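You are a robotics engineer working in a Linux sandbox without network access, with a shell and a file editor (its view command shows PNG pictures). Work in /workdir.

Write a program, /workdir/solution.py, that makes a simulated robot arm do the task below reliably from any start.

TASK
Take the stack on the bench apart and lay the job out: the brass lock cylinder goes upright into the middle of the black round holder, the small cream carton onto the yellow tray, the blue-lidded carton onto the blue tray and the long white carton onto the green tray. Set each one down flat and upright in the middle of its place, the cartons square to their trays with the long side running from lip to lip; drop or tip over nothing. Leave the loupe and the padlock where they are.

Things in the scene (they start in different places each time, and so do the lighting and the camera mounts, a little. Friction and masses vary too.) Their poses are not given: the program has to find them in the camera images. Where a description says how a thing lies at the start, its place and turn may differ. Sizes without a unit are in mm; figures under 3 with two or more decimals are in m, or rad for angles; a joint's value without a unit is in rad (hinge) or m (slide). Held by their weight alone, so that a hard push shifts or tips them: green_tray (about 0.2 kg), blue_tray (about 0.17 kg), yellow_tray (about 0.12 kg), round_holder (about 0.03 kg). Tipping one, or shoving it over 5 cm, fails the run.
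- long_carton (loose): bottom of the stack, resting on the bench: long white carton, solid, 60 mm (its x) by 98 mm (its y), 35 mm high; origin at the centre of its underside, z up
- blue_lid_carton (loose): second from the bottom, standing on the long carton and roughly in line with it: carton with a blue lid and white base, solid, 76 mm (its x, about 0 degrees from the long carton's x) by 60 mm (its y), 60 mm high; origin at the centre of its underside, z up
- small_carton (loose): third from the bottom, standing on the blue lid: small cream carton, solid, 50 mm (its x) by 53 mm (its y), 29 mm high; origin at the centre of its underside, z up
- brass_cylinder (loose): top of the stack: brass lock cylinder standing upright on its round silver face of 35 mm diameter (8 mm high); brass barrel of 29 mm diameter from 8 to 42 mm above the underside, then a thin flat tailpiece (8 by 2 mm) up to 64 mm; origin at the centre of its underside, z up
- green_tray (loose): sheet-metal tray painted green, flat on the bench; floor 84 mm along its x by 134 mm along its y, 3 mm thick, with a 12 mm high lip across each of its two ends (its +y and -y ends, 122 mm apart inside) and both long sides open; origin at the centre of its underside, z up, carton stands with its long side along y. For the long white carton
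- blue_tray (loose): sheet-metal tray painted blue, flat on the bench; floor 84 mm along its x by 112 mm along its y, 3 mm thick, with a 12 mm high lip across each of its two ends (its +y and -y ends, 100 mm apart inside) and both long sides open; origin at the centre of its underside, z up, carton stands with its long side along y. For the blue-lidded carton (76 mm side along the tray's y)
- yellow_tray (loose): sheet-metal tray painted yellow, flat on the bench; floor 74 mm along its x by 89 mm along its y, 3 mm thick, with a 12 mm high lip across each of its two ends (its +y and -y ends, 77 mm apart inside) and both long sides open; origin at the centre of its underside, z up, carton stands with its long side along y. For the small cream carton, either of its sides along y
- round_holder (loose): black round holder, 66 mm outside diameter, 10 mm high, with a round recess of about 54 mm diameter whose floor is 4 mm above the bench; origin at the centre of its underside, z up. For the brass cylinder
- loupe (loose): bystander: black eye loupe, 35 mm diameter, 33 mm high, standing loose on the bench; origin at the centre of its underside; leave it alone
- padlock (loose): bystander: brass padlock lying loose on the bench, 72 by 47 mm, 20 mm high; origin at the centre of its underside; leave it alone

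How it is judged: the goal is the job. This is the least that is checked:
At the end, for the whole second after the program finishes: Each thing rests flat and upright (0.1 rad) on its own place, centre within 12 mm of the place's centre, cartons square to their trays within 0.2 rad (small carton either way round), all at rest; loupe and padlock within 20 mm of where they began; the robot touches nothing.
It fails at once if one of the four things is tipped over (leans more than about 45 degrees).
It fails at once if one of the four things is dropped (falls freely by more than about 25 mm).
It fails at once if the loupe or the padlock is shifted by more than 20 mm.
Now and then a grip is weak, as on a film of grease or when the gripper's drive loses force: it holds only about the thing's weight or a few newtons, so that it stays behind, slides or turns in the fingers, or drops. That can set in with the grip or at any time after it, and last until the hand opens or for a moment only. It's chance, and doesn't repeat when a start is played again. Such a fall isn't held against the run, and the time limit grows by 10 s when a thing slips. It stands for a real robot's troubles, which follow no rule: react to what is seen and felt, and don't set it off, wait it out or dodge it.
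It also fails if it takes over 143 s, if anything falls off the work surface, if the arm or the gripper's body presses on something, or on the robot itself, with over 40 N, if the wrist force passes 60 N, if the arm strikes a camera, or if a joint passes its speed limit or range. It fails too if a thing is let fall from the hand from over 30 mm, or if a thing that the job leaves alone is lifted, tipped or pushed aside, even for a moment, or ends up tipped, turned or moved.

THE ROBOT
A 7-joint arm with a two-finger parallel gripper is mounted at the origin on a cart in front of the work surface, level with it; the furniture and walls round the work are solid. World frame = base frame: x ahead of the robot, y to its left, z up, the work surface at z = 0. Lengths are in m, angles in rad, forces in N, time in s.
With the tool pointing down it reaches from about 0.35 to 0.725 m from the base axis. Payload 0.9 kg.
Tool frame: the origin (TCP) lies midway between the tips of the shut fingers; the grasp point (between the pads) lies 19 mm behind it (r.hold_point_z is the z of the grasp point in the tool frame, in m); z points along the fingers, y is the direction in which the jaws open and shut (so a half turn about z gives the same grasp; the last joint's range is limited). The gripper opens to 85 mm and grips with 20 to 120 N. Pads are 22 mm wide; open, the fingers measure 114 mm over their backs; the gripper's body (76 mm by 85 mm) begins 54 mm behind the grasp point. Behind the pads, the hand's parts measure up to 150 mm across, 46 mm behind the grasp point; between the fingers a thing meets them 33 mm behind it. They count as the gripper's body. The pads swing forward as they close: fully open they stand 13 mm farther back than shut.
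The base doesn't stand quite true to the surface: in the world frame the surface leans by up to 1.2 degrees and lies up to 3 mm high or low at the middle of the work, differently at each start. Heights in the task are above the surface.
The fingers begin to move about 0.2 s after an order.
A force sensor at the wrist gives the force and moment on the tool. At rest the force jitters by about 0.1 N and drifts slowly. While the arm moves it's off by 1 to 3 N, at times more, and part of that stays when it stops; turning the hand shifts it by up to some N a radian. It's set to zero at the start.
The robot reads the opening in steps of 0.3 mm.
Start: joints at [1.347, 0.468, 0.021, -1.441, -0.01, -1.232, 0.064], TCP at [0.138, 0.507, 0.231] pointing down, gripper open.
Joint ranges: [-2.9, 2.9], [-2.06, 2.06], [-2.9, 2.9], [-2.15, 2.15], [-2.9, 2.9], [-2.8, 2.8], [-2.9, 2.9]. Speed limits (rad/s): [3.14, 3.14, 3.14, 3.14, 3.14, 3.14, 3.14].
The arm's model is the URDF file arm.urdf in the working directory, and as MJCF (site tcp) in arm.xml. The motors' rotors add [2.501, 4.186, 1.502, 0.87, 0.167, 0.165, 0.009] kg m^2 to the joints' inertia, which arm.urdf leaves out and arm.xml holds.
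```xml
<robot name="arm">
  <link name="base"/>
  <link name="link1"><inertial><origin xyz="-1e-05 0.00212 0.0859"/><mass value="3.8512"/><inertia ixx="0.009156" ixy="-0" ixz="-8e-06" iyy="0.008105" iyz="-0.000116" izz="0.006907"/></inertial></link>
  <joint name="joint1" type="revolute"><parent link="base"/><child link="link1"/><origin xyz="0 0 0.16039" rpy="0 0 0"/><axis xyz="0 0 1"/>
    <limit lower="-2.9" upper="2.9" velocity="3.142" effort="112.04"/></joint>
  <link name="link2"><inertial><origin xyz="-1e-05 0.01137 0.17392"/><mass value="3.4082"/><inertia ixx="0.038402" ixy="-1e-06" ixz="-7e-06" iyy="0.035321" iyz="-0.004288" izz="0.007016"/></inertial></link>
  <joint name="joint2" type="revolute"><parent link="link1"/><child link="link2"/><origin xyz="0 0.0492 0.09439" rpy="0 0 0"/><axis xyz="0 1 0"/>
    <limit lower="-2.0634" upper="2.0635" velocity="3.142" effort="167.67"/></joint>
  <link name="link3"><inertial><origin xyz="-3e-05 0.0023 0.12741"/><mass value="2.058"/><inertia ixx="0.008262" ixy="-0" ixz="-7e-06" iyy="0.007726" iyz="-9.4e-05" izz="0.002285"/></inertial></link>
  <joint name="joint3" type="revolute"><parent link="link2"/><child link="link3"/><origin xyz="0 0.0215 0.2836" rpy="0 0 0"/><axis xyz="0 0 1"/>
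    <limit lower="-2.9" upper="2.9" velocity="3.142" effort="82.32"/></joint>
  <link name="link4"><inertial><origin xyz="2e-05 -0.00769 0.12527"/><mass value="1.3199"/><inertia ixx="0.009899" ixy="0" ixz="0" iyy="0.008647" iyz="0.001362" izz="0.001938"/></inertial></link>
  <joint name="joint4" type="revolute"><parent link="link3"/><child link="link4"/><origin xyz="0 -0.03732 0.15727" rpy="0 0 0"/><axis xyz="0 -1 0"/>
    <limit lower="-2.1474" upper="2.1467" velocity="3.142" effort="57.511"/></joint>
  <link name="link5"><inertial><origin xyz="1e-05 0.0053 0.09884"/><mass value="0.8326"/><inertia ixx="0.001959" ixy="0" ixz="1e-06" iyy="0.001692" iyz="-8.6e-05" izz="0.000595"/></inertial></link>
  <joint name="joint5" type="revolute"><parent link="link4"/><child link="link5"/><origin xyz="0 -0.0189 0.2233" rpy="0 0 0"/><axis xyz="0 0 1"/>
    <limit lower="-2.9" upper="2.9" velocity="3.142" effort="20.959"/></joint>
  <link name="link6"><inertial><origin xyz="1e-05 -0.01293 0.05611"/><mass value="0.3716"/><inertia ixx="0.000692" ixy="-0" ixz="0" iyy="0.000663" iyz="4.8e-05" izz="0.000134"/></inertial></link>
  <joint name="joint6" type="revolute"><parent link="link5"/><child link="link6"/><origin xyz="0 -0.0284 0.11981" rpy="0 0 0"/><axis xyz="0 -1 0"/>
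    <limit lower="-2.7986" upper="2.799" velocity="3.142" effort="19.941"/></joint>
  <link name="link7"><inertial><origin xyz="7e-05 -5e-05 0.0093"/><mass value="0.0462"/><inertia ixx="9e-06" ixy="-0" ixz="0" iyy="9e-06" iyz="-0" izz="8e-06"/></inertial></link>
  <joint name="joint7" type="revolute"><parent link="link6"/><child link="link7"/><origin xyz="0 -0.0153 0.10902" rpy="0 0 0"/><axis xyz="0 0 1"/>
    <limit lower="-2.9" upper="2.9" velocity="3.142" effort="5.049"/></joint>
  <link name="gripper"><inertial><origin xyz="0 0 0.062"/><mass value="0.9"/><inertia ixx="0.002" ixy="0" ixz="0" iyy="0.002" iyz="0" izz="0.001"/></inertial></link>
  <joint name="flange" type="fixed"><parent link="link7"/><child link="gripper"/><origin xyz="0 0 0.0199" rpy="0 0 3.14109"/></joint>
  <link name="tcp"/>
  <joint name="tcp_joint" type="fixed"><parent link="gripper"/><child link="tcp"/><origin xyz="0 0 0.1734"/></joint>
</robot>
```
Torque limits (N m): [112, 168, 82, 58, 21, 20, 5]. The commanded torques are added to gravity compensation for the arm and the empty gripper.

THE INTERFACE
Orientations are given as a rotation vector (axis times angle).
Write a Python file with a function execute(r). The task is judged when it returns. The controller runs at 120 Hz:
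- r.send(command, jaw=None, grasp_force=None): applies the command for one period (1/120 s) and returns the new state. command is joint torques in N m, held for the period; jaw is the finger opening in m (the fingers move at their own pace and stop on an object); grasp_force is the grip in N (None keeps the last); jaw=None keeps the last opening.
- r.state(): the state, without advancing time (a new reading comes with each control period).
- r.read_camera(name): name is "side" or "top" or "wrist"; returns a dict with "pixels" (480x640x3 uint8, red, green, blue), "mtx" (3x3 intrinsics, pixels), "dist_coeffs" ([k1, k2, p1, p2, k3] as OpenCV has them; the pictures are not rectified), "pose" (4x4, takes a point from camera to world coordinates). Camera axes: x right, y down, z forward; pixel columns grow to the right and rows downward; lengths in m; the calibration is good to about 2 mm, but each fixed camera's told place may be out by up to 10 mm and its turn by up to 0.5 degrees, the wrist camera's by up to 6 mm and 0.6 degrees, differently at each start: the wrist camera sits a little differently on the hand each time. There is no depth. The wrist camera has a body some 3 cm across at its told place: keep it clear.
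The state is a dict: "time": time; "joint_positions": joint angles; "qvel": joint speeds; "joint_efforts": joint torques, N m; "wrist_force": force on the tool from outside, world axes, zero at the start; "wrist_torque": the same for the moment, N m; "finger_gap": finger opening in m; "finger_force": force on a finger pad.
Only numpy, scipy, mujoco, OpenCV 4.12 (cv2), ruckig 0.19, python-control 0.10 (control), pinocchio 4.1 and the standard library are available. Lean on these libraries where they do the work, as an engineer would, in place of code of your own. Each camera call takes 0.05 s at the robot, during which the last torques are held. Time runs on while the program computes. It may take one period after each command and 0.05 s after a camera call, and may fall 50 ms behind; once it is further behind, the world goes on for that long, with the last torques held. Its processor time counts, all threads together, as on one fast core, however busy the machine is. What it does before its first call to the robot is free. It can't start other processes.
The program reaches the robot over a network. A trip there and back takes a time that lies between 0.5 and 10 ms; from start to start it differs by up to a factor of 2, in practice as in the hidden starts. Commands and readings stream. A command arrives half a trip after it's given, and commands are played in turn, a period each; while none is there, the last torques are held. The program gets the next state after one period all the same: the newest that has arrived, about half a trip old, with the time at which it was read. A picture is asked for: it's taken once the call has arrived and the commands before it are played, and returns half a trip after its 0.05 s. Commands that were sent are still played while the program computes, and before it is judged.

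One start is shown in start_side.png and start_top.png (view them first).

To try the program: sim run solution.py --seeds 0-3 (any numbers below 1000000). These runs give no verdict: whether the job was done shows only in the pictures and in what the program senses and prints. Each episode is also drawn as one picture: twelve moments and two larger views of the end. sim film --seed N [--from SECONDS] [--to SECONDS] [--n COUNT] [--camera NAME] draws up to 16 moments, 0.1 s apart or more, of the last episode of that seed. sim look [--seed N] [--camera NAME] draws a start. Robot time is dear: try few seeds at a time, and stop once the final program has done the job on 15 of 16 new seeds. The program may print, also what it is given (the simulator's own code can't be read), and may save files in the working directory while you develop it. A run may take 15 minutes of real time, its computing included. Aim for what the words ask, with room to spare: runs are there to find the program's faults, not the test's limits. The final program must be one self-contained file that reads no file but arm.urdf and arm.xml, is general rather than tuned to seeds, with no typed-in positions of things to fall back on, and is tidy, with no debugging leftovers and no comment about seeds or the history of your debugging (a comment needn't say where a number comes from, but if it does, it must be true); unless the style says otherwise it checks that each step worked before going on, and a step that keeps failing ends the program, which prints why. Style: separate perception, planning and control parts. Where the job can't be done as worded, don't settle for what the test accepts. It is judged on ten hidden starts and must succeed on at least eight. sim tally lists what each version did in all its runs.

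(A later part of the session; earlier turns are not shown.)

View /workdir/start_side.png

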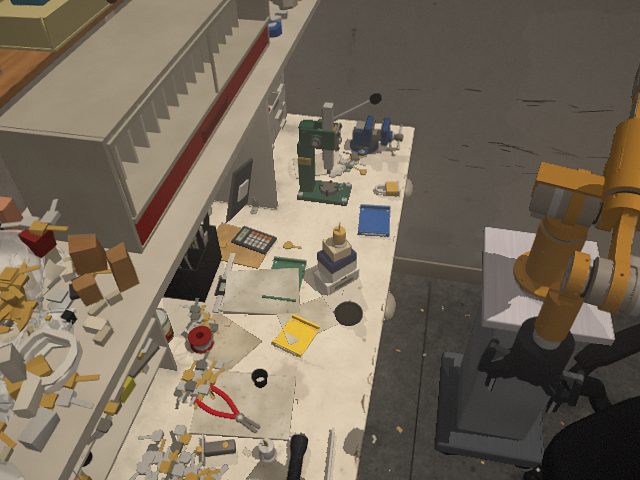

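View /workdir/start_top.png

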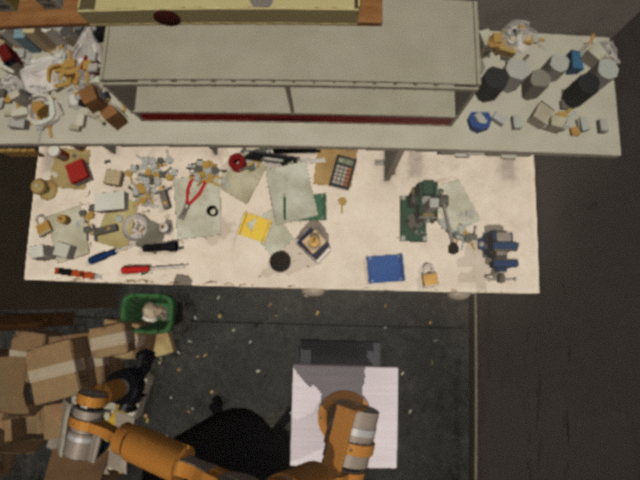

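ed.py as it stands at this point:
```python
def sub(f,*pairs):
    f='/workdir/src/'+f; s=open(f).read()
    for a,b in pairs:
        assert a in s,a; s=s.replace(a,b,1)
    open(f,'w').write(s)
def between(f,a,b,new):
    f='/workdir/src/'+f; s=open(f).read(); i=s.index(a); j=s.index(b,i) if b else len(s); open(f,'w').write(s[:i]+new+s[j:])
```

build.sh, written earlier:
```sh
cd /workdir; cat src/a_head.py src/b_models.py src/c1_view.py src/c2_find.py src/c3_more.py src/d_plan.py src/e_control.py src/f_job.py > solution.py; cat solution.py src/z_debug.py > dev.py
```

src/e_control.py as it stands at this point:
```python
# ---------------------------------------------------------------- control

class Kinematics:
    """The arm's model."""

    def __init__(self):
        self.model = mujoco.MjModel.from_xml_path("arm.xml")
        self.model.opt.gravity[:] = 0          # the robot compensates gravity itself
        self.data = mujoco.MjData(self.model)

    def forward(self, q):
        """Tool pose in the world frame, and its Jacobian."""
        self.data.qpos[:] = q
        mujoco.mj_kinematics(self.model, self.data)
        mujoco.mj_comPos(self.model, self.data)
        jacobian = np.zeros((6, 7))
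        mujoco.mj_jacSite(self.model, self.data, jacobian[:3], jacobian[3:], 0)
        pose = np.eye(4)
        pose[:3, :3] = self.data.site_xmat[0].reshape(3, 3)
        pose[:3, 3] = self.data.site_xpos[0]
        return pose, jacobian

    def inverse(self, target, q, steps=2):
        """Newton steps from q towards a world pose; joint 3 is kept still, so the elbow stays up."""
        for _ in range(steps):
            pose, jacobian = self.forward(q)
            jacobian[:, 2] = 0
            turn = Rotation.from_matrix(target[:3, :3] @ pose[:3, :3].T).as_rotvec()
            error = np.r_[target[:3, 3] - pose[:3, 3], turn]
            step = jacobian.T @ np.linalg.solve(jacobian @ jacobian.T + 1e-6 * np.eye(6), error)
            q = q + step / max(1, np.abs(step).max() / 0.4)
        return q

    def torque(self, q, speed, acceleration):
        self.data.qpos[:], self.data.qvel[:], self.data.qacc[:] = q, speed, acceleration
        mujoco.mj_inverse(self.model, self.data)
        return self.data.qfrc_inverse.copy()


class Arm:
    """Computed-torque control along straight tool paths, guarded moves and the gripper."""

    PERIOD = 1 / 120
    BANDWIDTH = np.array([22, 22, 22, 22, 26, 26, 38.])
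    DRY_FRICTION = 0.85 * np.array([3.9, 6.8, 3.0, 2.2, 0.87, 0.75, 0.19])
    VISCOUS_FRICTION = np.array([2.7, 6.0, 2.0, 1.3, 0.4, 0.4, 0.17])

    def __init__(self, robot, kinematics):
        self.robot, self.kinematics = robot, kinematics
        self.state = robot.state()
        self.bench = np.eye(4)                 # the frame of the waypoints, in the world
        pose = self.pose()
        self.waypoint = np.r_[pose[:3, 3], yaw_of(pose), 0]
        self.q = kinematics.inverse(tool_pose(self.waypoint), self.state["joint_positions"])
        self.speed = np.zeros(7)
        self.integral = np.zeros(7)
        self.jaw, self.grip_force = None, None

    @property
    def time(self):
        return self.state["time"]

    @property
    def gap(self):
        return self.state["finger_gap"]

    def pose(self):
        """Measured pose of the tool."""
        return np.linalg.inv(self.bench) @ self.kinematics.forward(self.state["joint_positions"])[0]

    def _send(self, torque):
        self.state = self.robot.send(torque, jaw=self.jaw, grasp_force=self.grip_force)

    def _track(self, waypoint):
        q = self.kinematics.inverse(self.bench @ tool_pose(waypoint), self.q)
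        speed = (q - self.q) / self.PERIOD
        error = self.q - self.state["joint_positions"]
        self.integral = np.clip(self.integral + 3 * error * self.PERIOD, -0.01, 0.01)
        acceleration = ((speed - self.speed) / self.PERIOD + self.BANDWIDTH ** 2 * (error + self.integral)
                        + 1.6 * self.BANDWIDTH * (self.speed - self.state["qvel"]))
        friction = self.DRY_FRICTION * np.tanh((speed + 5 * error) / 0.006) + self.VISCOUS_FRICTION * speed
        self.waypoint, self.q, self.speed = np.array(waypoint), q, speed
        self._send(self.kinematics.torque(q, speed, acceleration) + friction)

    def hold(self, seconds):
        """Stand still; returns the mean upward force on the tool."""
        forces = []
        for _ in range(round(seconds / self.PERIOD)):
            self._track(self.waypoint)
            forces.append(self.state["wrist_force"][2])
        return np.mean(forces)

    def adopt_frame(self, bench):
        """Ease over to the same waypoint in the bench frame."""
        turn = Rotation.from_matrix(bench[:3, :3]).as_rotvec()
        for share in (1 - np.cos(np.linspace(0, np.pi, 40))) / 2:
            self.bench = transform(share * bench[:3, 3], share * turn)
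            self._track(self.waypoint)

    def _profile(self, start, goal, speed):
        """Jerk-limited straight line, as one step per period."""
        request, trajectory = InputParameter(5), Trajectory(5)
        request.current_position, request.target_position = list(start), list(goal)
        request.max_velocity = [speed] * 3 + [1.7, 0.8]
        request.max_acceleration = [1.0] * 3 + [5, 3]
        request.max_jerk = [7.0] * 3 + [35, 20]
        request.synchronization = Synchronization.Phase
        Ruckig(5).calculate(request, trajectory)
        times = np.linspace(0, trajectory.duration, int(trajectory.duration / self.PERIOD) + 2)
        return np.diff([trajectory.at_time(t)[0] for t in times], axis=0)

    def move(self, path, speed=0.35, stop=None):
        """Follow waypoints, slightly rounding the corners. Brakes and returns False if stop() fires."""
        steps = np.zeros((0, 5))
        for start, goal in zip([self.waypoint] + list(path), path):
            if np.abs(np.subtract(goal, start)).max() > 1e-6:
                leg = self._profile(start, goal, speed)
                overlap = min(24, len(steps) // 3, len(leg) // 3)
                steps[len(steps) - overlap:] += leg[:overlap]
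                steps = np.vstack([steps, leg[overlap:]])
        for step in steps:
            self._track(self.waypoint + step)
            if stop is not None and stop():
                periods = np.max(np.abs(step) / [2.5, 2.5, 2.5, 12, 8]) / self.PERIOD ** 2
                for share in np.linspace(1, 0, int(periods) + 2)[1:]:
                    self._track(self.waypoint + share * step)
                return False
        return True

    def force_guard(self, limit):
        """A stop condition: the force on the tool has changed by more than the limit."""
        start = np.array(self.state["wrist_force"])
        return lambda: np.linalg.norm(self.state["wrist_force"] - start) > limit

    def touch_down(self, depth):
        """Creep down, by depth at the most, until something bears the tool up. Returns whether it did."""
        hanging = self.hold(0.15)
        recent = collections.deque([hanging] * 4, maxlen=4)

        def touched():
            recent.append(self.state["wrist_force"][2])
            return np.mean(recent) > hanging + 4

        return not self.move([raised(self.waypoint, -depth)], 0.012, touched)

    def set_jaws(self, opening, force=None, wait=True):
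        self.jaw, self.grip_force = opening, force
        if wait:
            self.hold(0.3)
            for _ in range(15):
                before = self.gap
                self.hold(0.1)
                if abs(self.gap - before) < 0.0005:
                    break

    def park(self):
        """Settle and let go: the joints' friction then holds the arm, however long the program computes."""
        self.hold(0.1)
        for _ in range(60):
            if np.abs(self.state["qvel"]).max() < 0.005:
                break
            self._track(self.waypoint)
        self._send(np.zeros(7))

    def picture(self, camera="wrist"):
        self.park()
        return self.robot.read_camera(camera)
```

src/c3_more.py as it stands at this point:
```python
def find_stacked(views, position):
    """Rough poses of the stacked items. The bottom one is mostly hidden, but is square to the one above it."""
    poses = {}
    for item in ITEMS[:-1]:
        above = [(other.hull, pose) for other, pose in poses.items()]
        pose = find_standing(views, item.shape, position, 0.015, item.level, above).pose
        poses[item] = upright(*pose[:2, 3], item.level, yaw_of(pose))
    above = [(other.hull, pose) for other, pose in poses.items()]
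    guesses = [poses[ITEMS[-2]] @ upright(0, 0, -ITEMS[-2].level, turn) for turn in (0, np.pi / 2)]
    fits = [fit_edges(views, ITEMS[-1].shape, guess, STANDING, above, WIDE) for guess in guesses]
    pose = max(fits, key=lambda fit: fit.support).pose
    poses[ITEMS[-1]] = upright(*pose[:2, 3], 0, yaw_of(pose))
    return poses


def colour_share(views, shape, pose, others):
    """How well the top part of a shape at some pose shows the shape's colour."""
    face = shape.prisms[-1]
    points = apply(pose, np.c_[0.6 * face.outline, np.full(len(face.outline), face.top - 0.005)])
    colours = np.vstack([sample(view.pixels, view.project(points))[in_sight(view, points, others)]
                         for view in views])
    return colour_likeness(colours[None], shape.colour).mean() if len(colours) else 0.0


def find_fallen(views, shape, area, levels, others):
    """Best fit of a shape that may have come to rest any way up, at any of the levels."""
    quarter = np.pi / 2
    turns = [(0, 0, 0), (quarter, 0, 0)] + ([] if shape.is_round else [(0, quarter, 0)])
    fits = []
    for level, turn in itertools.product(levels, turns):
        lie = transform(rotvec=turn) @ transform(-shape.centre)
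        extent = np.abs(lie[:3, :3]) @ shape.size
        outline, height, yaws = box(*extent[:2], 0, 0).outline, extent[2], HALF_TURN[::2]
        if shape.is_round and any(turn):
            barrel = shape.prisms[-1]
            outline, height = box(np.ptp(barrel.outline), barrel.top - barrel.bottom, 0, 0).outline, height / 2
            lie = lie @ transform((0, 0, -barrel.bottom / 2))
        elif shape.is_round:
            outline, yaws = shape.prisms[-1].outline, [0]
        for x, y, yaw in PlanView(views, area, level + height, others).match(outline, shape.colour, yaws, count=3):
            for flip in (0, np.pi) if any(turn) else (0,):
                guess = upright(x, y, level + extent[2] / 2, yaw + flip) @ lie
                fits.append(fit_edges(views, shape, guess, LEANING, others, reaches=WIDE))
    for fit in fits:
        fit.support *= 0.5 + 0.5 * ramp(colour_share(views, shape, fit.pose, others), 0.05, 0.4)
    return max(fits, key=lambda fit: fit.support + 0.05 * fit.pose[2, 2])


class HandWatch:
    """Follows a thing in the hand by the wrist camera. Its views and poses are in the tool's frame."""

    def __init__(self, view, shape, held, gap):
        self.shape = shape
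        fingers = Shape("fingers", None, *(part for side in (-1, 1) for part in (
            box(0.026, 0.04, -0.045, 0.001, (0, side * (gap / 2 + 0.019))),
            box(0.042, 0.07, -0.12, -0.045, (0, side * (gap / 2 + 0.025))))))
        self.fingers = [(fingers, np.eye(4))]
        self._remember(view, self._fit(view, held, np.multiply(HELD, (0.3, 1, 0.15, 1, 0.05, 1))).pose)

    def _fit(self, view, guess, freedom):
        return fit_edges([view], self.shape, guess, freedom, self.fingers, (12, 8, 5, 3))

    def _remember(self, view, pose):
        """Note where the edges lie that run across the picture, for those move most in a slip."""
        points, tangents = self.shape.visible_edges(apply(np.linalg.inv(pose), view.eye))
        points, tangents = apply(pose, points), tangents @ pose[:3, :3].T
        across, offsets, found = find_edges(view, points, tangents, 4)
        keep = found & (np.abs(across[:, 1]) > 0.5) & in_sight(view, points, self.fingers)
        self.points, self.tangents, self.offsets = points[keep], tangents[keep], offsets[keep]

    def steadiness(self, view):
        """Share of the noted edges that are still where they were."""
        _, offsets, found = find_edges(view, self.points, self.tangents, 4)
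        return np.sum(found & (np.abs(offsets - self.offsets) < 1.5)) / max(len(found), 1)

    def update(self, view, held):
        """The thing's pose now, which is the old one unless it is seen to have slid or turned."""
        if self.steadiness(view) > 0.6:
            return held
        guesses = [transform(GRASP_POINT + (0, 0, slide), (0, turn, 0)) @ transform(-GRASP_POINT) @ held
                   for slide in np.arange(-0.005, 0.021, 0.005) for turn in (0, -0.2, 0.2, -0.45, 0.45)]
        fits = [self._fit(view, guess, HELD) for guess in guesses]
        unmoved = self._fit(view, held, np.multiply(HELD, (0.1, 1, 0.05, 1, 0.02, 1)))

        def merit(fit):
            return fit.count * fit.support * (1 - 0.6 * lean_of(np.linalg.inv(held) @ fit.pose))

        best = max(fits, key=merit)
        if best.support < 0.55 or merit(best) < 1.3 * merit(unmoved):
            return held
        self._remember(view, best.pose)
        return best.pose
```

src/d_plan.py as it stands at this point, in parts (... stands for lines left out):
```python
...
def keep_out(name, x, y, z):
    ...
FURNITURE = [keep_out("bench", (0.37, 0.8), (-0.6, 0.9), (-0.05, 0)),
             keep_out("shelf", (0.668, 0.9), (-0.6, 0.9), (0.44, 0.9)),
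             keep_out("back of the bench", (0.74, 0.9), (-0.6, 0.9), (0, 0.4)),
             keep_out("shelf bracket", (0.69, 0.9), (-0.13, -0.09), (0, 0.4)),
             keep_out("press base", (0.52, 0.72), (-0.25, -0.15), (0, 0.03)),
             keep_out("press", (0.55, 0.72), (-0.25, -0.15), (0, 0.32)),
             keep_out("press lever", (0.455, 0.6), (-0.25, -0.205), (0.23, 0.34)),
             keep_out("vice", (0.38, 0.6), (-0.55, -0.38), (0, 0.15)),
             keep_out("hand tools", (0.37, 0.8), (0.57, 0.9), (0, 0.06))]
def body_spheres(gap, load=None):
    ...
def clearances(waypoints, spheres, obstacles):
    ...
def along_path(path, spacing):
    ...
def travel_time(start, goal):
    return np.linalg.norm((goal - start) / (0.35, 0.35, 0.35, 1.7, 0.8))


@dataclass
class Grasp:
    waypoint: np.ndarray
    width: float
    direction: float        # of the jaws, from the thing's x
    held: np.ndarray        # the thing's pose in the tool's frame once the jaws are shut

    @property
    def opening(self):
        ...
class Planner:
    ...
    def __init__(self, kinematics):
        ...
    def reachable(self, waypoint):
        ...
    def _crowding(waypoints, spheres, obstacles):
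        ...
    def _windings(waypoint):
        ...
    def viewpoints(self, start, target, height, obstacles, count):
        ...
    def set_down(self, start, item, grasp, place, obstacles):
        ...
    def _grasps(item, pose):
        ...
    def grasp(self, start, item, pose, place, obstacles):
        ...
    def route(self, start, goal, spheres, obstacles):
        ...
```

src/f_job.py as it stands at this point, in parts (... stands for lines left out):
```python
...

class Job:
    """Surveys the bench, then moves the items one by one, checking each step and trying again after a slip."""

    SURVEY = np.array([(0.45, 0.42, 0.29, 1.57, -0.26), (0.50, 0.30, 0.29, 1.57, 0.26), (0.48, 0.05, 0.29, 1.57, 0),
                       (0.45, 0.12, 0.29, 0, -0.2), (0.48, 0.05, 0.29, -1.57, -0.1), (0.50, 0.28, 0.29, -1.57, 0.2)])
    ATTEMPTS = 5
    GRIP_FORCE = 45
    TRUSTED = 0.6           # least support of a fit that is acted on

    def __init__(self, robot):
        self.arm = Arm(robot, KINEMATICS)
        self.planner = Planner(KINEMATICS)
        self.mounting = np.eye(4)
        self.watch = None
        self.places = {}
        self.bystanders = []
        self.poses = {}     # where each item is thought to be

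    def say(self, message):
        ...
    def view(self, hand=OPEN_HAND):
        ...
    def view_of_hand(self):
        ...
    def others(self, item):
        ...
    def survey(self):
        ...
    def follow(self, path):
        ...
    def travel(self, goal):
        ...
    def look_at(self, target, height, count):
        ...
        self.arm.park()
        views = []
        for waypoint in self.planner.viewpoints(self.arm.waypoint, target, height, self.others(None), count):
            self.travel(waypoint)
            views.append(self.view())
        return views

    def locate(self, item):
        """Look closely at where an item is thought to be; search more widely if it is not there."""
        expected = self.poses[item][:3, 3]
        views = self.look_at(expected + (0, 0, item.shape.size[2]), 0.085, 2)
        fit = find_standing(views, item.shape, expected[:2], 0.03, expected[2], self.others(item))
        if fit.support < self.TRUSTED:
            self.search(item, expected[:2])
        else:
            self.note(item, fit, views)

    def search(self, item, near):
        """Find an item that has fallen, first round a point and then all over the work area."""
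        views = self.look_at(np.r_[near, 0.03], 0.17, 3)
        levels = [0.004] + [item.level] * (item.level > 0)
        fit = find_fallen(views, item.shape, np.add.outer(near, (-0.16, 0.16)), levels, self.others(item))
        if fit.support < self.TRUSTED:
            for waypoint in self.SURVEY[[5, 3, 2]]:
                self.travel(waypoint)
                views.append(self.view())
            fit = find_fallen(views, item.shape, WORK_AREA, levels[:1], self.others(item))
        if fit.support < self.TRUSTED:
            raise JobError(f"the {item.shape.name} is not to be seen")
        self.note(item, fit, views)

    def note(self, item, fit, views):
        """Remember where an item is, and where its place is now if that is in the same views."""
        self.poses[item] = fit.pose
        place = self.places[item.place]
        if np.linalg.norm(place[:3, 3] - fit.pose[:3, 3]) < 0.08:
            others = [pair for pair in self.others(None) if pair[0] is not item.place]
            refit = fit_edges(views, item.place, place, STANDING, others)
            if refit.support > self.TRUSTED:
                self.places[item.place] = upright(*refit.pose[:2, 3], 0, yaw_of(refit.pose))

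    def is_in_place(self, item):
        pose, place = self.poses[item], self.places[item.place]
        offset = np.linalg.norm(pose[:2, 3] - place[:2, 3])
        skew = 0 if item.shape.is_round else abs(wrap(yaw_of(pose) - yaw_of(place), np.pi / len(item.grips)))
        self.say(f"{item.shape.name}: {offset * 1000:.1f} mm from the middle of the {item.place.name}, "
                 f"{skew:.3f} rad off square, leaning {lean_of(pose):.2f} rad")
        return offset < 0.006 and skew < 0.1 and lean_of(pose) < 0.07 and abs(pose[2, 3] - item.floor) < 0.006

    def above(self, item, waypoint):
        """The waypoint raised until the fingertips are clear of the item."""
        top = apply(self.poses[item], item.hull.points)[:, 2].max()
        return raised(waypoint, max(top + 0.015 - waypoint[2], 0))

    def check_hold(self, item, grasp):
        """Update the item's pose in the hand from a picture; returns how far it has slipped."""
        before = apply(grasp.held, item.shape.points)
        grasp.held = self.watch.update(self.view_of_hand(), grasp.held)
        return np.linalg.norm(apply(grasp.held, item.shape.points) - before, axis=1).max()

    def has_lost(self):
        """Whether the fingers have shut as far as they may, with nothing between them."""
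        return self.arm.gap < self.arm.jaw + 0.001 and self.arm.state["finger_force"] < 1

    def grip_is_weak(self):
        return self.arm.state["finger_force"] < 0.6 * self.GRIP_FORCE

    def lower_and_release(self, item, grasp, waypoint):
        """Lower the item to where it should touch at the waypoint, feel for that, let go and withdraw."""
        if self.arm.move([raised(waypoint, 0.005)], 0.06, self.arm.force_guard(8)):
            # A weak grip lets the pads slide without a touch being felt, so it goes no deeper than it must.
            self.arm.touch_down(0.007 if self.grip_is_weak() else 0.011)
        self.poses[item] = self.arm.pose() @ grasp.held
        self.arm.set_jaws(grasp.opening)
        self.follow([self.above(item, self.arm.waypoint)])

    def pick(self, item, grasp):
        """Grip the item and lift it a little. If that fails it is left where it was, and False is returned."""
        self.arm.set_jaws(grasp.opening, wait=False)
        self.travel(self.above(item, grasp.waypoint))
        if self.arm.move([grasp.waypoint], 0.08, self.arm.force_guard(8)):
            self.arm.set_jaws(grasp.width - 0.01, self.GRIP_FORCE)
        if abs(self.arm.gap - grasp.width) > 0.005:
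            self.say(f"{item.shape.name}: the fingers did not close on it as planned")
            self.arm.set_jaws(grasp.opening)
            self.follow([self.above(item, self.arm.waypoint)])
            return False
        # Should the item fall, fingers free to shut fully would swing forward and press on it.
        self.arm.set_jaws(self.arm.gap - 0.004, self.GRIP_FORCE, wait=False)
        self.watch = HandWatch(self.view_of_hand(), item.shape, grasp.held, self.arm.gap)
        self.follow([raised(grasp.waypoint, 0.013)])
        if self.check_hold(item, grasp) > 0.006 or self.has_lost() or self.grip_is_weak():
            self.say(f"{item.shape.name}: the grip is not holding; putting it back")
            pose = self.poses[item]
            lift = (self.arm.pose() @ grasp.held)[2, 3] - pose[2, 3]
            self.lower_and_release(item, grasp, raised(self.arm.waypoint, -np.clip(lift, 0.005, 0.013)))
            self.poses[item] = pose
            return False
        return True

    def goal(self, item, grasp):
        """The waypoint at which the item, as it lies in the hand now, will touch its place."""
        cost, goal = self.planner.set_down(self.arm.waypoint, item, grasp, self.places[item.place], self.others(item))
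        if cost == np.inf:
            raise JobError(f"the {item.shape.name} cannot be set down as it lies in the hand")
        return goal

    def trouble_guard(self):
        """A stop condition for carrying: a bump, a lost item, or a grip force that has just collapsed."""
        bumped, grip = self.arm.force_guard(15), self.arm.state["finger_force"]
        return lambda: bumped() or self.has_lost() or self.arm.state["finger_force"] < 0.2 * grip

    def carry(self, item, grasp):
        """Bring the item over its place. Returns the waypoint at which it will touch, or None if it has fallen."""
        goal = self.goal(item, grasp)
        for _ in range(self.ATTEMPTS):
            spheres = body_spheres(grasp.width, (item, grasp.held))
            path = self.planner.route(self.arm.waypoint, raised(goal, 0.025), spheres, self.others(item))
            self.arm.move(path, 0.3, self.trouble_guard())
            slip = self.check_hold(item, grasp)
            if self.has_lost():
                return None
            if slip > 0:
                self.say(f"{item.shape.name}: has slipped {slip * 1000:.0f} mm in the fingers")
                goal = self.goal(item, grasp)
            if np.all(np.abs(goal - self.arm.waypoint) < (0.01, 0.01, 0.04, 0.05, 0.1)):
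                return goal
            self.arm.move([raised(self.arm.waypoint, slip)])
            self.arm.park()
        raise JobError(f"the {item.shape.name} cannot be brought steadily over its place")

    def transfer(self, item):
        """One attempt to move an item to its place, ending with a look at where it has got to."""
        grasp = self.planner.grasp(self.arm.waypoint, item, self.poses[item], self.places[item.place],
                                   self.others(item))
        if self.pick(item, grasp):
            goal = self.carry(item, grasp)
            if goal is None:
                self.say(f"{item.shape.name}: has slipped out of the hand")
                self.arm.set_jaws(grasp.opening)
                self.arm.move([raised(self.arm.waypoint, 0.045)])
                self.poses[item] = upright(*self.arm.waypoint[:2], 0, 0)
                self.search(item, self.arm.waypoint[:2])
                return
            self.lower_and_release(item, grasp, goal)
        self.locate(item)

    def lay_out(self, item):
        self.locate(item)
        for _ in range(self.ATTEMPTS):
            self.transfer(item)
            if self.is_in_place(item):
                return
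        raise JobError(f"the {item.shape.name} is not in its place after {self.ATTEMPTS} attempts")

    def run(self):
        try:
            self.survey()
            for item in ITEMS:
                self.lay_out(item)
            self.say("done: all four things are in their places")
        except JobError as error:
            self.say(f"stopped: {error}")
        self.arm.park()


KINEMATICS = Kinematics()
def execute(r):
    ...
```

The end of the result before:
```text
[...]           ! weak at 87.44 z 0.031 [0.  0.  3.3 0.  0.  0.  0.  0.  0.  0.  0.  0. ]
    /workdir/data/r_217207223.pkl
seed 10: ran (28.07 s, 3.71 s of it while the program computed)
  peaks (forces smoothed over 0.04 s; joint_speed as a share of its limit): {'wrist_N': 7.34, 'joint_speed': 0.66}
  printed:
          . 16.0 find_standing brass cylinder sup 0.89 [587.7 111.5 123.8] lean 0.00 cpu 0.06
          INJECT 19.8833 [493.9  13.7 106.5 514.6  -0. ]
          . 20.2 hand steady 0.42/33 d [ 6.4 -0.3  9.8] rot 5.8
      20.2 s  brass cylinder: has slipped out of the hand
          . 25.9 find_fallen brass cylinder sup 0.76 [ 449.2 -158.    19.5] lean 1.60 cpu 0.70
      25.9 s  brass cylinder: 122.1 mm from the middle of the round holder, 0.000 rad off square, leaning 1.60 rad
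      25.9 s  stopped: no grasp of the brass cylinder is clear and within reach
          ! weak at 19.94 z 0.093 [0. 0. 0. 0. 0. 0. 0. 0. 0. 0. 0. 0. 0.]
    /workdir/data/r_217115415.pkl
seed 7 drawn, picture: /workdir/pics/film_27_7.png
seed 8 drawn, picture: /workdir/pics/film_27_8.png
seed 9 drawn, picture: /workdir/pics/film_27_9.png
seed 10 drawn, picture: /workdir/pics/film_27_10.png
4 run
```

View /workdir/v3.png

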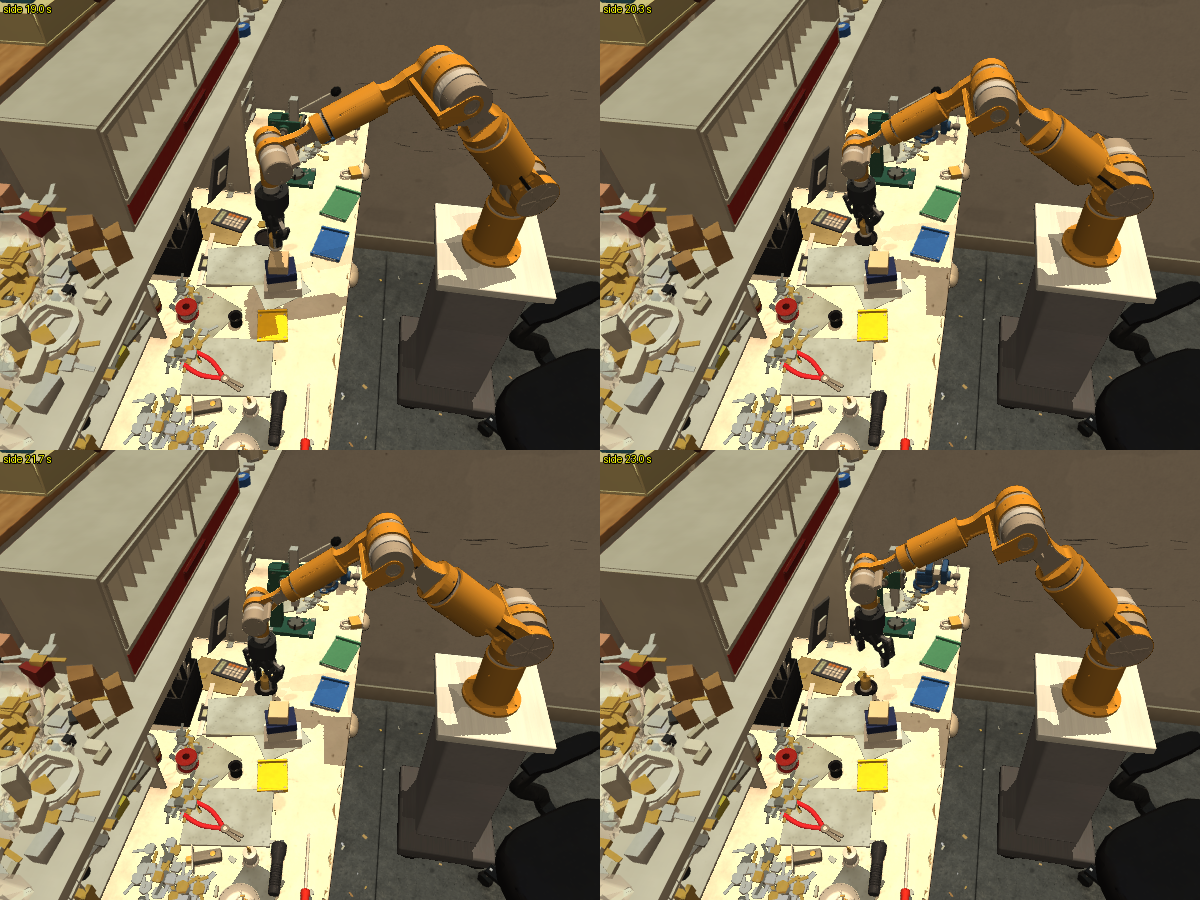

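```bash
cd /workdir; python - <<'E'
from ed import *
sub('e_control.py',('has changed by more than the limit','has grown, and changed by more than the limit'),
('''        return lambda: np.linalg.norm(self.state["wrist_force"] - start) > limit
''','''        return lambda: (np.linalg.norm(self.state["wrist_force"] - start) > limit
                        and np.linalg.norm(self.state["wrist_force"]) > np.linalg.norm(start))
'''),('hanging = self.hold(0.15)','hanging = min(self.hold(0.15), 3)      # any more, and something is bearing it up already'))
between('c3_more.py','    def update',None,'''    def update(self, view, held):
        """The thing's pose now: the old one unless it has slid or turned, and None if it cannot be made out."""
        steadiness = self.steadiness(view)
        if steadiness > 0.6:
            return held
        guesses = [transform(GRASP_POINT + (0, 0, slide), (0, turn, 0)) @ transform(-GRASP_POINT) @ held
                   for slide in np.arange(-0.005, 0.031, 0.005) for turn in (0, -0.2, 0.2, -0.45, 0.45)]
        fits = [self._fit(view, guess, HELD) for guess in guesses]
        unmoved = self._fit(view, held, np.multiply(HELD, (0.1, 1, 0.05, 1, 0.02, 1)))

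        def merit(fit):
            return fit.count * fit.support * (1 - 0.6 * lean_of(np.linalg.inv(held) @ fit.pose))

        best = max(fits, key=merit)
        if best.support > 0.55 and merit(best) > 1.3 * merit(unmoved):
            self._remember(view, best.pose)
            return best.pose
        return held if steadiness > 0.33 or unmoved.support > 0.55 else None


''')
sub('c3_more.py',('''    for fit in fits:
        fit.support *=''','''    for fit in fits:
        if lean_of(fit.pose) < 0.06:
            fit.pose = fit_edges(views, shape, upright(*fit.pose[:3, 3], yaw_of(fit.pose)), STANDING, others).pose
        fit.support *='''))
sub('d_plan.py',("once the jaws are shut\n","once the jaws are shut\n    doubt: float = 0.0      # how much lower than that it may hang\n"))
between('f_job.py','    def locate','    def above','''    def locate(self, item):
        """Look closely at where an item is thought to be; search more widely if it is not there."""
        expected = self.poses[item][:3, 3]
        views = self.look_at(expected + (0, 0, item.shape.size[2]), 0.085, 2)
        fit = find_standing(views, item.shape, expected[:2], 0.03, expected[2], self.others(item))
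        if fit.support > self.CONVINCING:
            self.note(item, fit, views)
        else:
            self.search(item, views)

    def search(self, item, views):
        """Find an item that may have fallen, first where it was last known and then all over the work area."""
        near, others = self.poses[item][:2, 3], self.others(item)
        views = views + self.look_at(np.r_[near, 0.03], 0.17, 3)
        levels = [0.003, item.level] if item.level else [0.003]
        fit = find_fallen(views, item.shape, np.add.outer(near, (-0.16, 0.16)), levels, others)
        if fit.support < self.PLAUSIBLE:
            for waypoint in self.SURVEY[[5, 3, 2]]:
                self.travel(waypoint)
                views.append(self.view())
            fit = find_fallen(views, item.shape, WORK_AREA, levels[:1], others)
        if fit.support < self.PLAUSIBLE:
            raise JobError(f"the {item.shape.name} is not to be seen")
        self.note(item, fit, views)
        # It may have knocked a finished item on its way down.
        self.to_do += [other for other in ITEMS if other not in self.to_do
                       and np.linalg.norm(self.poses[other][:2, 3] - fit.pose[:2, 3]) < 0.11]

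    def note(self, item, fit, views):
        """Remember where an item is, and where any place that it may have nudged is now."""
        self.poses[item] = fit.pose
        for shape, pose in self.places.items():
            if np.linalg.norm(pose[:3, 3] - fit.pose[:3, 3]) < 0.1:
                others = [pair for pair in self.others(None) if pair[0] is not shape]
                refit = max((fit_edges(views, shape, pose, STANDING, others, reaches)
                             for reaches in (WIDE[3:], (16,) + WIDE)), key=lambda fit: fit.support)
                if refit.support > self.PLAUSIBLE:
                    self.places[shape] = upright(*refit.pose[:2, 3], 0, yaw_of(refit.pose))

    def is_in_place(self, item):
        pose, place = self.poses[item], self.places[item.place]
        offset = np.linalg.norm(pose[:2, 3] - place[:2, 3])
        skew = 0 if item.shape.is_round else abs(wrap(yaw_of(pose) - yaw_of(place), np.pi / len(item.grips)))
        if offset > 0.005 or skew > 0.08 or lean_of(pose) > 0.07 or abs(pose[2, 3] - item.floor) > 0.007:
            return False
        self.say(f"{item.shape.name}: stands {offset * 1000:.1f} mm from the middle of the {item.place.name}"
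                 + ("" if item.shape.is_round else f", {skew:.3f} rad off square"))
        return True

''')
between('f_job.py','    def check_hold','    def pick','''    def check_hold(self, item, grasp):
        """Update the item's pose in the hand from a picture; returns how far it has, or may have, slipped."""
        held = self.watch.update(self.view_of_hand(), grasp.held)
        if held is None:
            grasp.doubt = 0.025
            return grasp.doubt
        slip = np.linalg.norm(apply(held, item.shape.points) - apply(grasp.held, item.shape.points), axis=1).max()
        grasp.held, grasp.doubt = held, 0.0
        return slip

    def has_lost(self):
        return self.arm.grip < 0.3

    def grip_is_weak(self):
        return self.arm.grip < 0.6 * self.GRIP_FORCE

    def release(self, item, grasp):
        self.arm.set_jaws(grasp.opening)
        self.follow([self.above(item, self.arm.waypoint)])

    def lower_and_release(self, item, grasp, waypoint):
        """Lower the item to where it should touch at the waypoint, feel for that, let go and withdraw."""
        self.poses[item] = tool_pose(waypoint) @ grasp.held
        close = raised(waypoint, min(0.006 + grasp.doubt, self.arm.waypoint[2] - waypoint[2]))
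        if self.arm.move([close], 0.05, self.arm.force_guard(7)):
            # A weak grip lets the pads slide without a touch being felt, so it goes no deeper than it must.
            beyond = 0.003 if self.grip_is_weak() else 0.007
            self.arm.touch_down(max(close[2] - waypoint[2], 0) + beyond)
        self.release(item, grasp)

''')
sub('f_job.py',('''            self.arm.set_jaws(grasp.opening)
            self.follow([self.above(item, self.arm.waypoint)])
            return False''','''            self.release(item, grasp)
            return False'''),('> 0.006 or self.has_lost() or self.grip','> 0.006 or self.grip'),
('    GRIP_FORCE = 45\n    TRUSTED = 0.6           # least support of a fit that is acted on\n','''    GRIP_FORCE = 40
    CONVINCING = 0.65       # support of a fit that needs no second look
    PLAUSIBLE = 0.55        # least support of a fit that is acted on
'''))
between('f_job.py','    def trouble_guard','    def run','''    def trouble_guard(self):
        """A stop condition for carrying: a bump, a lost item, or a grip force that has just collapsed."""
        bumped, grip = self.arm.force_guard(12), self.arm.grip
        return lambda: bumped() or self.has_lost() or self.arm.grip < 0.25 * grip

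    def deliver(self, item, grasp):
        """Carry the item to its place and set it down, minding slips. Returns False if it falls from the hand."""
        goal = self.goal(item, grasp)
        for _ in range(self.ATTEMPTS):
            spheres = body_spheres(grasp.width, (item, transform((0, 0, grasp.doubt)) @ grasp.held))
            path = self.planner.route(self.arm.waypoint, raised(goal, 0.025 + grasp.doubt), spheres, self.others(item))
            self.arm.move(path, 0.3, self.trouble_guard())
            slip = self.check_hold(item, grasp)
            if self.has_lost():
                return False
            if slip > 0:
                self.say(f"{item.shape.name}: has slipped about {slip * 1000:.0f} mm in the fingers")
                goal = self.goal(item, grasp)
            underside = apply(self.arm.pose() @ grasp.held, item.shape.points)[:, 2].min()
            if np.all(np.abs(goal - self.arm.waypoint) < (0.006, 0.006, 0.06, 0.05, 0.1)):
                self.lower_and_release(item, grasp, goal)
                return True
            if slip > 0.01 and underside - grasp.doubt < 0.02:
                # It has all but landed: better to take it afresh from here than to carry it by its edge.
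                self.lower_and_release(item, grasp, raised(self.arm.waypoint, -underside))
                return True
            self.arm.move([raised(self.arm.waypoint, max(slip, 0.005))])
            self.arm.park()
        raise JobError(f"the {item.shape.name} cannot be brought steadily over its place")

    def transfer(self, item):
        """One attempt to move an item to its place, ending with a look at where it has got to."""
        grasp = self.planner.grasp(self.arm.waypoint, item, self.poses[item], self.places[item.place],
                                   self.others(item))
        if self.pick(item, grasp) and not self.deliver(item, grasp):
            self.say(f"{item.shape.name}: has slipped out of the hand")
            self.poses[item] = upright(*self.arm.waypoint[:2], 0.02, 0)
            self.release(item, grasp)
            self.search(item, [])
        else:
            self.locate(item)

    def lay_out(self, item):
        self.locate(item)
        for attempt in itertools.count():
            if self.is_in_place(item):
                return
            if attempt == self.ATTEMPTS:
                raise JobError(f"the {item.shape.name} is not in its place after {attempt} attempts")
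            if lean_of(self.poses[item]) > 1:
                self.say(f"{item.shape.name}: lies on its side; trying to stand it up")
            self.transfer(item)

''')
sub('f_job.py',('''            for item in ITEMS:
                self.lay_out(item)
''','''            while self.to_do:
                self.lay_out(self.to_do[0])
                self.to_do.pop(0)
'''),('        self.places = {}\n','        self.to_do = list(ITEMS)\n        self.places = {}\n'))
sub('e_control.py',('    def pose(self):','''    @property
    def grip(self):
        return self.state["finger_force"]

    def pose(self):'''))
sub('z_debug.py',('>=35>','>=30>'),('z+.005','z+.006'))
E
sh build.sh; cat dev.py - > tip.py <<'E'

def _inject(J):
    d=J.deliver; J.to_do=J.to_do[:1]
    def c(item,grasp):
        J.deliver=d; a=J.arm
        a.move([raised(a.waypoint,.08),np.array([.45,.2,.23,-1.57,0]),np.array([.44,.19,.08,-1.57,-1.0]),np.array([.44,.19,.035,-1.57,-1.0])]); a.set_jaws(.06); a.move([raised(a.waypoint,.06),np.array([.44,.19,.17,-1.57,0])]); return False
    J.deliver=c
E
sim run tip.py --seeds 5 | grep -v ' 8.9 find'; sim run inj.py --seeds 7,9,11 | grep -v ' 8.9 find'
```

```text
seed 5: ran (59.9 s, 4.88 s of it while the program computed)
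  peaks (forces smoothed over 0.04 s; joint_speed as a share of its limit): {'wrist_N': 7.85, 'joint_speed': 0.66}
  printed:
          . 14.7 find_standing brass cylinder sup 0.92 [553.4 246.6 124.4] lean 0.00 cpu 0.06
      24.8 s  brass cylinder: has slipped out of the hand
          . 28.9 find_fallen brass cylinder sup 0.73 [439.7 190.6  20.1] lean 1.68 cpu 0.82
      28.9 s  brass cylinder: lies on its side; trying to stand it up
      34.1 s  brass cylinder: the fingers did not close on it as planned
          . 39.0 find_standing brass cylinder sup 0.47 [438.2 215.4   9.4] lean 0.19 cpu 0.11
          . 43.0 find_fallen brass cylinder sup 0.72 [439.3 190.6  20. ] lean 1.70 cpu 1.04
      43.0 s  brass cylinder: lies on its side; trying to stand it up
          . touch True at 2.2 mm
          . 58.3 find_standing brass cylinder sup 0.93 [632.3  71.6   5.1] lean 0.00 cpu 0.05
      58.3 s  brass cylinder: stands 0.3 mm from the middle of the round holder
      58.3 s  done: all four things are in their places
    /workdir/data/r_217485563.pkl
seed 5 drawn, picture: /workdir/pics/film_28_5.png
1 run
seed 7: stopped at 0.00 s: the program stopped with an error, or used up its computing time (0.0 s)
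  peaks (forces smoothed over 0.04 s; joint_speed as a share of its limit): {'wrist_N': 0.0, 'joint_speed': 0.0}
  printed:
    Traceback (most recent call last):
      File "/workdir/inj.py", line 1266, in execute
        arm._send=snd; arm.touch_down=touch; arm.picture=pic; _inject(J)
                                                              ~~~~~~~^^^
      File "/workdir/inj.py", line 1275, in _inject
        carry=J.carry; tr=J.arm._track; S=dict(t=None,done=set())
              ^^^^^^^
    AttributeError: 'Job' object has no attribute 'carry'
seed 9: stopped at 0.00 s: the program stopped with an error, or used up its computing time (0.0 s)
  peaks (forces smoothed over 0.04 s; joint_speed as a share of its limit): {'wrist_N': 0.0, 'joint_speed': 0.0}
  printed:
    Traceback (most recent call last):
      File "/workdir/inj.py", line 1266, in execute
        arm._send=snd; arm.touch_down=touch; arm.picture=pic; _inject(J)
                                                              ~~~~~~~^^^
      File "/workdir/inj.py", line 1275, in _inject
        carry=J.carry; tr=J.arm._track; S=dict(t=None,done=set())
              ^^^^^^^
    AttributeError: 'Job' object has no attribute 'carry'
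seed 11: stopped at 0.00 s: the program stopped with an error, or used up its computing time (0.0 s)
  peaks (forces smoothed over 0.04 s; joint_speed as a share of its limit): {'wrist_N': 0.0, 'joint_speed': 0.0}
  printed:
    Traceback (most recent call last):
      File "/workdir/inj.py", line 1266, in execute
        arm._send=snd; arm.touch_down=touch; arm.picture=pic; _inject(J)
                                                              ~~~~~~~^^^
      File "/workdir/inj.py", line 1275, in _inject
        carry=J.carry; tr=J.arm._track; S=dict(t=None,done=set())
              ^^^^^^^
    AttributeError: 'Job' object has no attribute 'carry'
3 run
```

```bash
cd /workdir; python - <<'E'
import pickle,numpy as np
np.set_printoptions(precision=3,suppress=True)
L=pickle.load(open('data/r_217485563.pkl','rb'))['log']
for l in [l for l in L if 33<l['time']<34.2][::14]+[l for l in L if 44<l['time'] and l['finger_force']>20][20:21]: print(round(l['time'],2),l['wp'],l['wrist_force'],round(l['finger_gap'],4),round(l['finger_force']))
E
sed -i 's/J\.carry/J.deliver/g' src/z_inj.py; sh build.sh;  sim run inj.py --seeds 7,9,11 | grep -v ' 8.9 find'
```

```text
33.01 [ 0.44   0.199  0.058 -1.57  -0.831] [1.002 0.075 0.035] 0.048 0
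33.12 [ 0.44   0.199  0.057 -1.57  -0.924] [ 0.861 -0.153 -0.677] 0.048 0
33.24 [ 0.44   0.199  0.055 -1.57  -1.017] [0.803 0.899 0.304] 0.048 0
33.36 [ 0.44   0.199  0.053 -1.57  -1.103] [ 0.319 -0.121 -0.799] 0.048 0
33.48 [ 0.44   0.199  0.053 -1.57  -1.158] [ 0.633  0.424 -0.521] 0.048 0
33.59 [ 0.44   0.199  0.052 -1.57  -1.176] [ 1.143  0.599 -0.438] 0.048 0
33.71 [ 0.44   0.199  0.052 -1.57  -1.176] [1.169 0.415 0.114] 0.048 0
33.83 [ 0.44   0.199  0.047 -1.57  -1.176] [ 0.556 -0.309 -0.09 ] 0.048 0
33.94 [ 0.44   0.199  0.037 -1.57  -1.176] [ 0.854 -0.158 -0.038] 0.048 0
34.06 [ 0.44   0.199  0.028 -1.57  -1.176] [0.936 0.335 0.683] 0.048 0
34.17 [ 0.44   0.199  0.024 -1.57  -1.176] [-1.164 -0.036  4.113] 0.048 0
47.15 [ 0.439  0.199  0.018 -1.576 -1.19 ] [1.008 0.484 2.761] 0.0277 80
seed 7: ran (35.0 s, 4.06 s of it while the program computed)
  peaks (forces smoothed over 0.04 s; joint_speed as a share of its limit): {'wrist_N': 10.21, 'joint_speed': 0.66}
  printed:
          . 14.9 find_standing brass cylinder sup 0.88 [531.9 200.  123.2] lean 0.00 cpu 0.06
          INJECT 19.0667 [464.5   5.9  67.4 525.7   0. ]
          . 19.3 hand steady 0.19/31 d [12.3 -0.2 22. ] rot 16.8
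      19.3 s  brass cylinder: has slipped out of the hand
          . 25.2 find_fallen brass cylinder sup 0.84 [451.9 -19.2   5.2] lean 0.00 cpu 0.80
      25.2 s  brass cylinder: stands 3.9 mm from the middle of the round holder
          . 29.2 find_standing small carton sup 0.85 [530.2 201.5  95.7] lean 0.00 cpu 0.16
          INJECT 33.2583 [ 479.8  285.7  111.  1332.7   -0. ]
    Traceback (most recent call last):
      File "/workdir/inj.py", line 1267, in execute
        try: J.run()
             ~~~~~^^
      File "/workdir/inj.py", line 1214, in run
        self.lay_out(self.to_do[0])
        ~~~~~~~~~~~~^^^^^^^^^^^^^^^
      File "/workdir/inj.py", line 1208, in lay_out
        self.transfer(item)
        ~~~~~~~~~~~~~^^^^^^
      File "/workdir/inj.py", line 1191, in transfer
        if self.pick(item, grasp) and not self.deliver(item, grasp):
                                          ~~~~~~~~~~~~^^^^^^^^^^^^^
      File "/workdir/inj.py", line 1278, in c
        return carry(item,grasp)
      File "/workdir/inj.py", line 1169, in deliver
        slip = self.check_hold(item, grasp)
      File "/workdir/inj.py", line 1099, in check_hold
        held = self.watch.update(self.view_of_hand(), grasp.held)
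      File "/workdir/inj.py", line 1251, in _update
        if st<.8: print(f'      . {_J.arm.time:.1f} hand steady {st:.2f}/{n} d {(out-held)[:3,3]*1e3} rot {lean_of(np.linalg.inv(held)@out)*57.3:.1f}')
                                                                                 ~~~^~~~~
    TypeError: unsupported operand type(s) for -: 'NoneType' and 'float'
    
          ! weak at 19.12 z 0.059 [0. 0. 0. 0. 0. 0. 0. 0. 0. 0. 0. 0. 0.]
          ! weak at 33.32 z 0.111 [0. 0.]
    /workdir/data/r_217590828.pkl
seed 9: ran (20.7 s, 2.92 s of it while the program computed)
  peaks (forces smoothed over 0.04 s; joint_speed as a share of its limit): {'wrist_N': 8.92, 'joint_speed': 0.66}
  printed:
          . 14.9 find_standing brass cylinder sup 0.92 [459.9 149.  124.5] lean 0.00 cpu 0.06
          . 17.9 hand steady 0.73/33 d [0. 0. 0.] rot 0.0
          INJECT 18.9 [506.9 286.9 142.3  -5.9  -0. ]
    Traceback (most recent call last):
      File "/workdir/inj.py", line 1267, in execute
        try: J.run()
             ~~~~~^^
      File "/workdir/inj.py", line 1214, in run
        self.lay_out(self.to_do[0])
        ~~~~~~~~~~~~^^^^^^^^^^^^^^^
      File "/workdir/inj.py", line 1208, in lay_out
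        self.transfer(item)
        ~~~~~~~~~~~~~^^^^^^
      File "/workdir/inj.py", line 1191, in transfer
        if self.pick(item, grasp) and not self.deliver(item, grasp):
                                          ~~~~~~~~~~~~^^^^^^^^^^^^^
      File "/workdir/inj.py", line 1278, in c
        return carry(item,grasp)
      File "/workdir/inj.py", line 1169, in deliver
        slip = self.check_hold(item, grasp)
      File "/workdir/inj.py", line 1099, in check_hold
        held = self.watch.update(self.view_of_hand(), grasp.held)
      File "/workdir/inj.py", line 1251, in _update
        if st<.8: print(f'      . {_J.arm.time:.1f} hand steady {st:.2f}/{n} d {(out-held)[:3,3]*1e3} rot {lean_of(np.linalg.inv(held)@out)*57.3:.1f}')
                                                                                 ~~~^~~~~
    TypeError: unsupported operand type(s) for -: 'NoneType' and 'float'
    
          ! weak at 18.96 z 0.136 [0. 0. 0.]
    /workdir/data/r_217573133.pkl
seed 11: ran (44.18 s, 4.11 s of it while the program computed)
  peaks (forces smoothed over 0.04 s; joint_speed as a share of its limit): {'wrist_N': 15.19, 'joint_speed': 0.66}
  printed:
          . 15.7 find_standing brass cylinder sup 0.95 [493.  -74.2 124.3] lean 0.00 cpu 0.05
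          INJECT 19.4417 [ 470.5   12.2  153.7 1048.4   -0. ]
          . 19.6 hand steady 0.31/32 d [ 0.6 -0.2  1.1] rot 2.3
      19.6 s  brass cylinder: has slipped out of the hand
          . 24.2 find_fallen brass cylinder sup 0.93 [450.5  36.4   0.7] lean 0.00 cpu 0.82
          . touch True at 1.0 mm
          . 34.3 find_standing brass cylinder sup 0.86 [435.8 144.7   5.6] lean 0.00 cpu 0.05
      34.3 s  brass cylinder: stands 0.7 mm from the middle of the round holder
          . 37.5 find_standing small carton sup 0.88 [495.2 -69.9  96.6] lean 0.00 cpu 0.16
          INJECT 42.425 [ 493.9   28.   130.7 -474.5   -0. ]
    Traceback (most recent call last):
      File "/workdir/inj.py", line 1267, in execute
        try: J.run()
             ~~~~~^^
      File "/workdir/inj.py", line 1214, in run
        self.lay_out(self.to_do[0])
        ~~~~~~~~~~~~^^^^^^^^^^^^^^^
      File "/workdir/inj.py", line 1208, in lay_out
        self.transfer(item)
        ~~~~~~~~~~~~~^^^^^^
      File "/workdir/inj.py", line 1191, in transfer
        if self.pick(item, grasp) and not self.deliver(item, grasp):
                                          ~~~~~~~~~~~~^^^^^^^^^^^^^
      File "/workdir/inj.py", line 1278, in c
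        return carry(item,grasp)
      File "/workdir/inj.py", line 1169, in deliver
        slip = self.check_hold(item, grasp)
      File "/workdir/inj.py", line 1099, in check_hold
        held = self.watch.update(self.view_of_hand(), grasp.held)
      File "/workdir/inj.py", line 1251, in _update
        if st<.8: print(f'      . {_J.arm.time:.1f} hand steady {st:.2f}/{n} d {(out-held)[:3,3]*1e3} rot {lean_of(np.linalg.inv(held)@out)*57.3:.1f}')
                                                                                 ~~~^~~~~
    TypeError: unsupported operand type(s) for -: 'NoneType' and 'float'
    
          ! weak at 19.50 z 0.152 [0. 0. 0. 0. 0. 0. 0. 0. 0. 0. 0. 0. 0.]
          ! weak at 42.48 z 0.131 [0. 0.]
    /workdir/data/r_217604711.pkl
seed 7 drawn, picture: /workdir/pics/film_34_7.png
seed 9 drawn, picture: /workdir/pics/film_34_9.png
seed 11 drawn, picture: /workdir/pics/film_34_11.png
3 run
```

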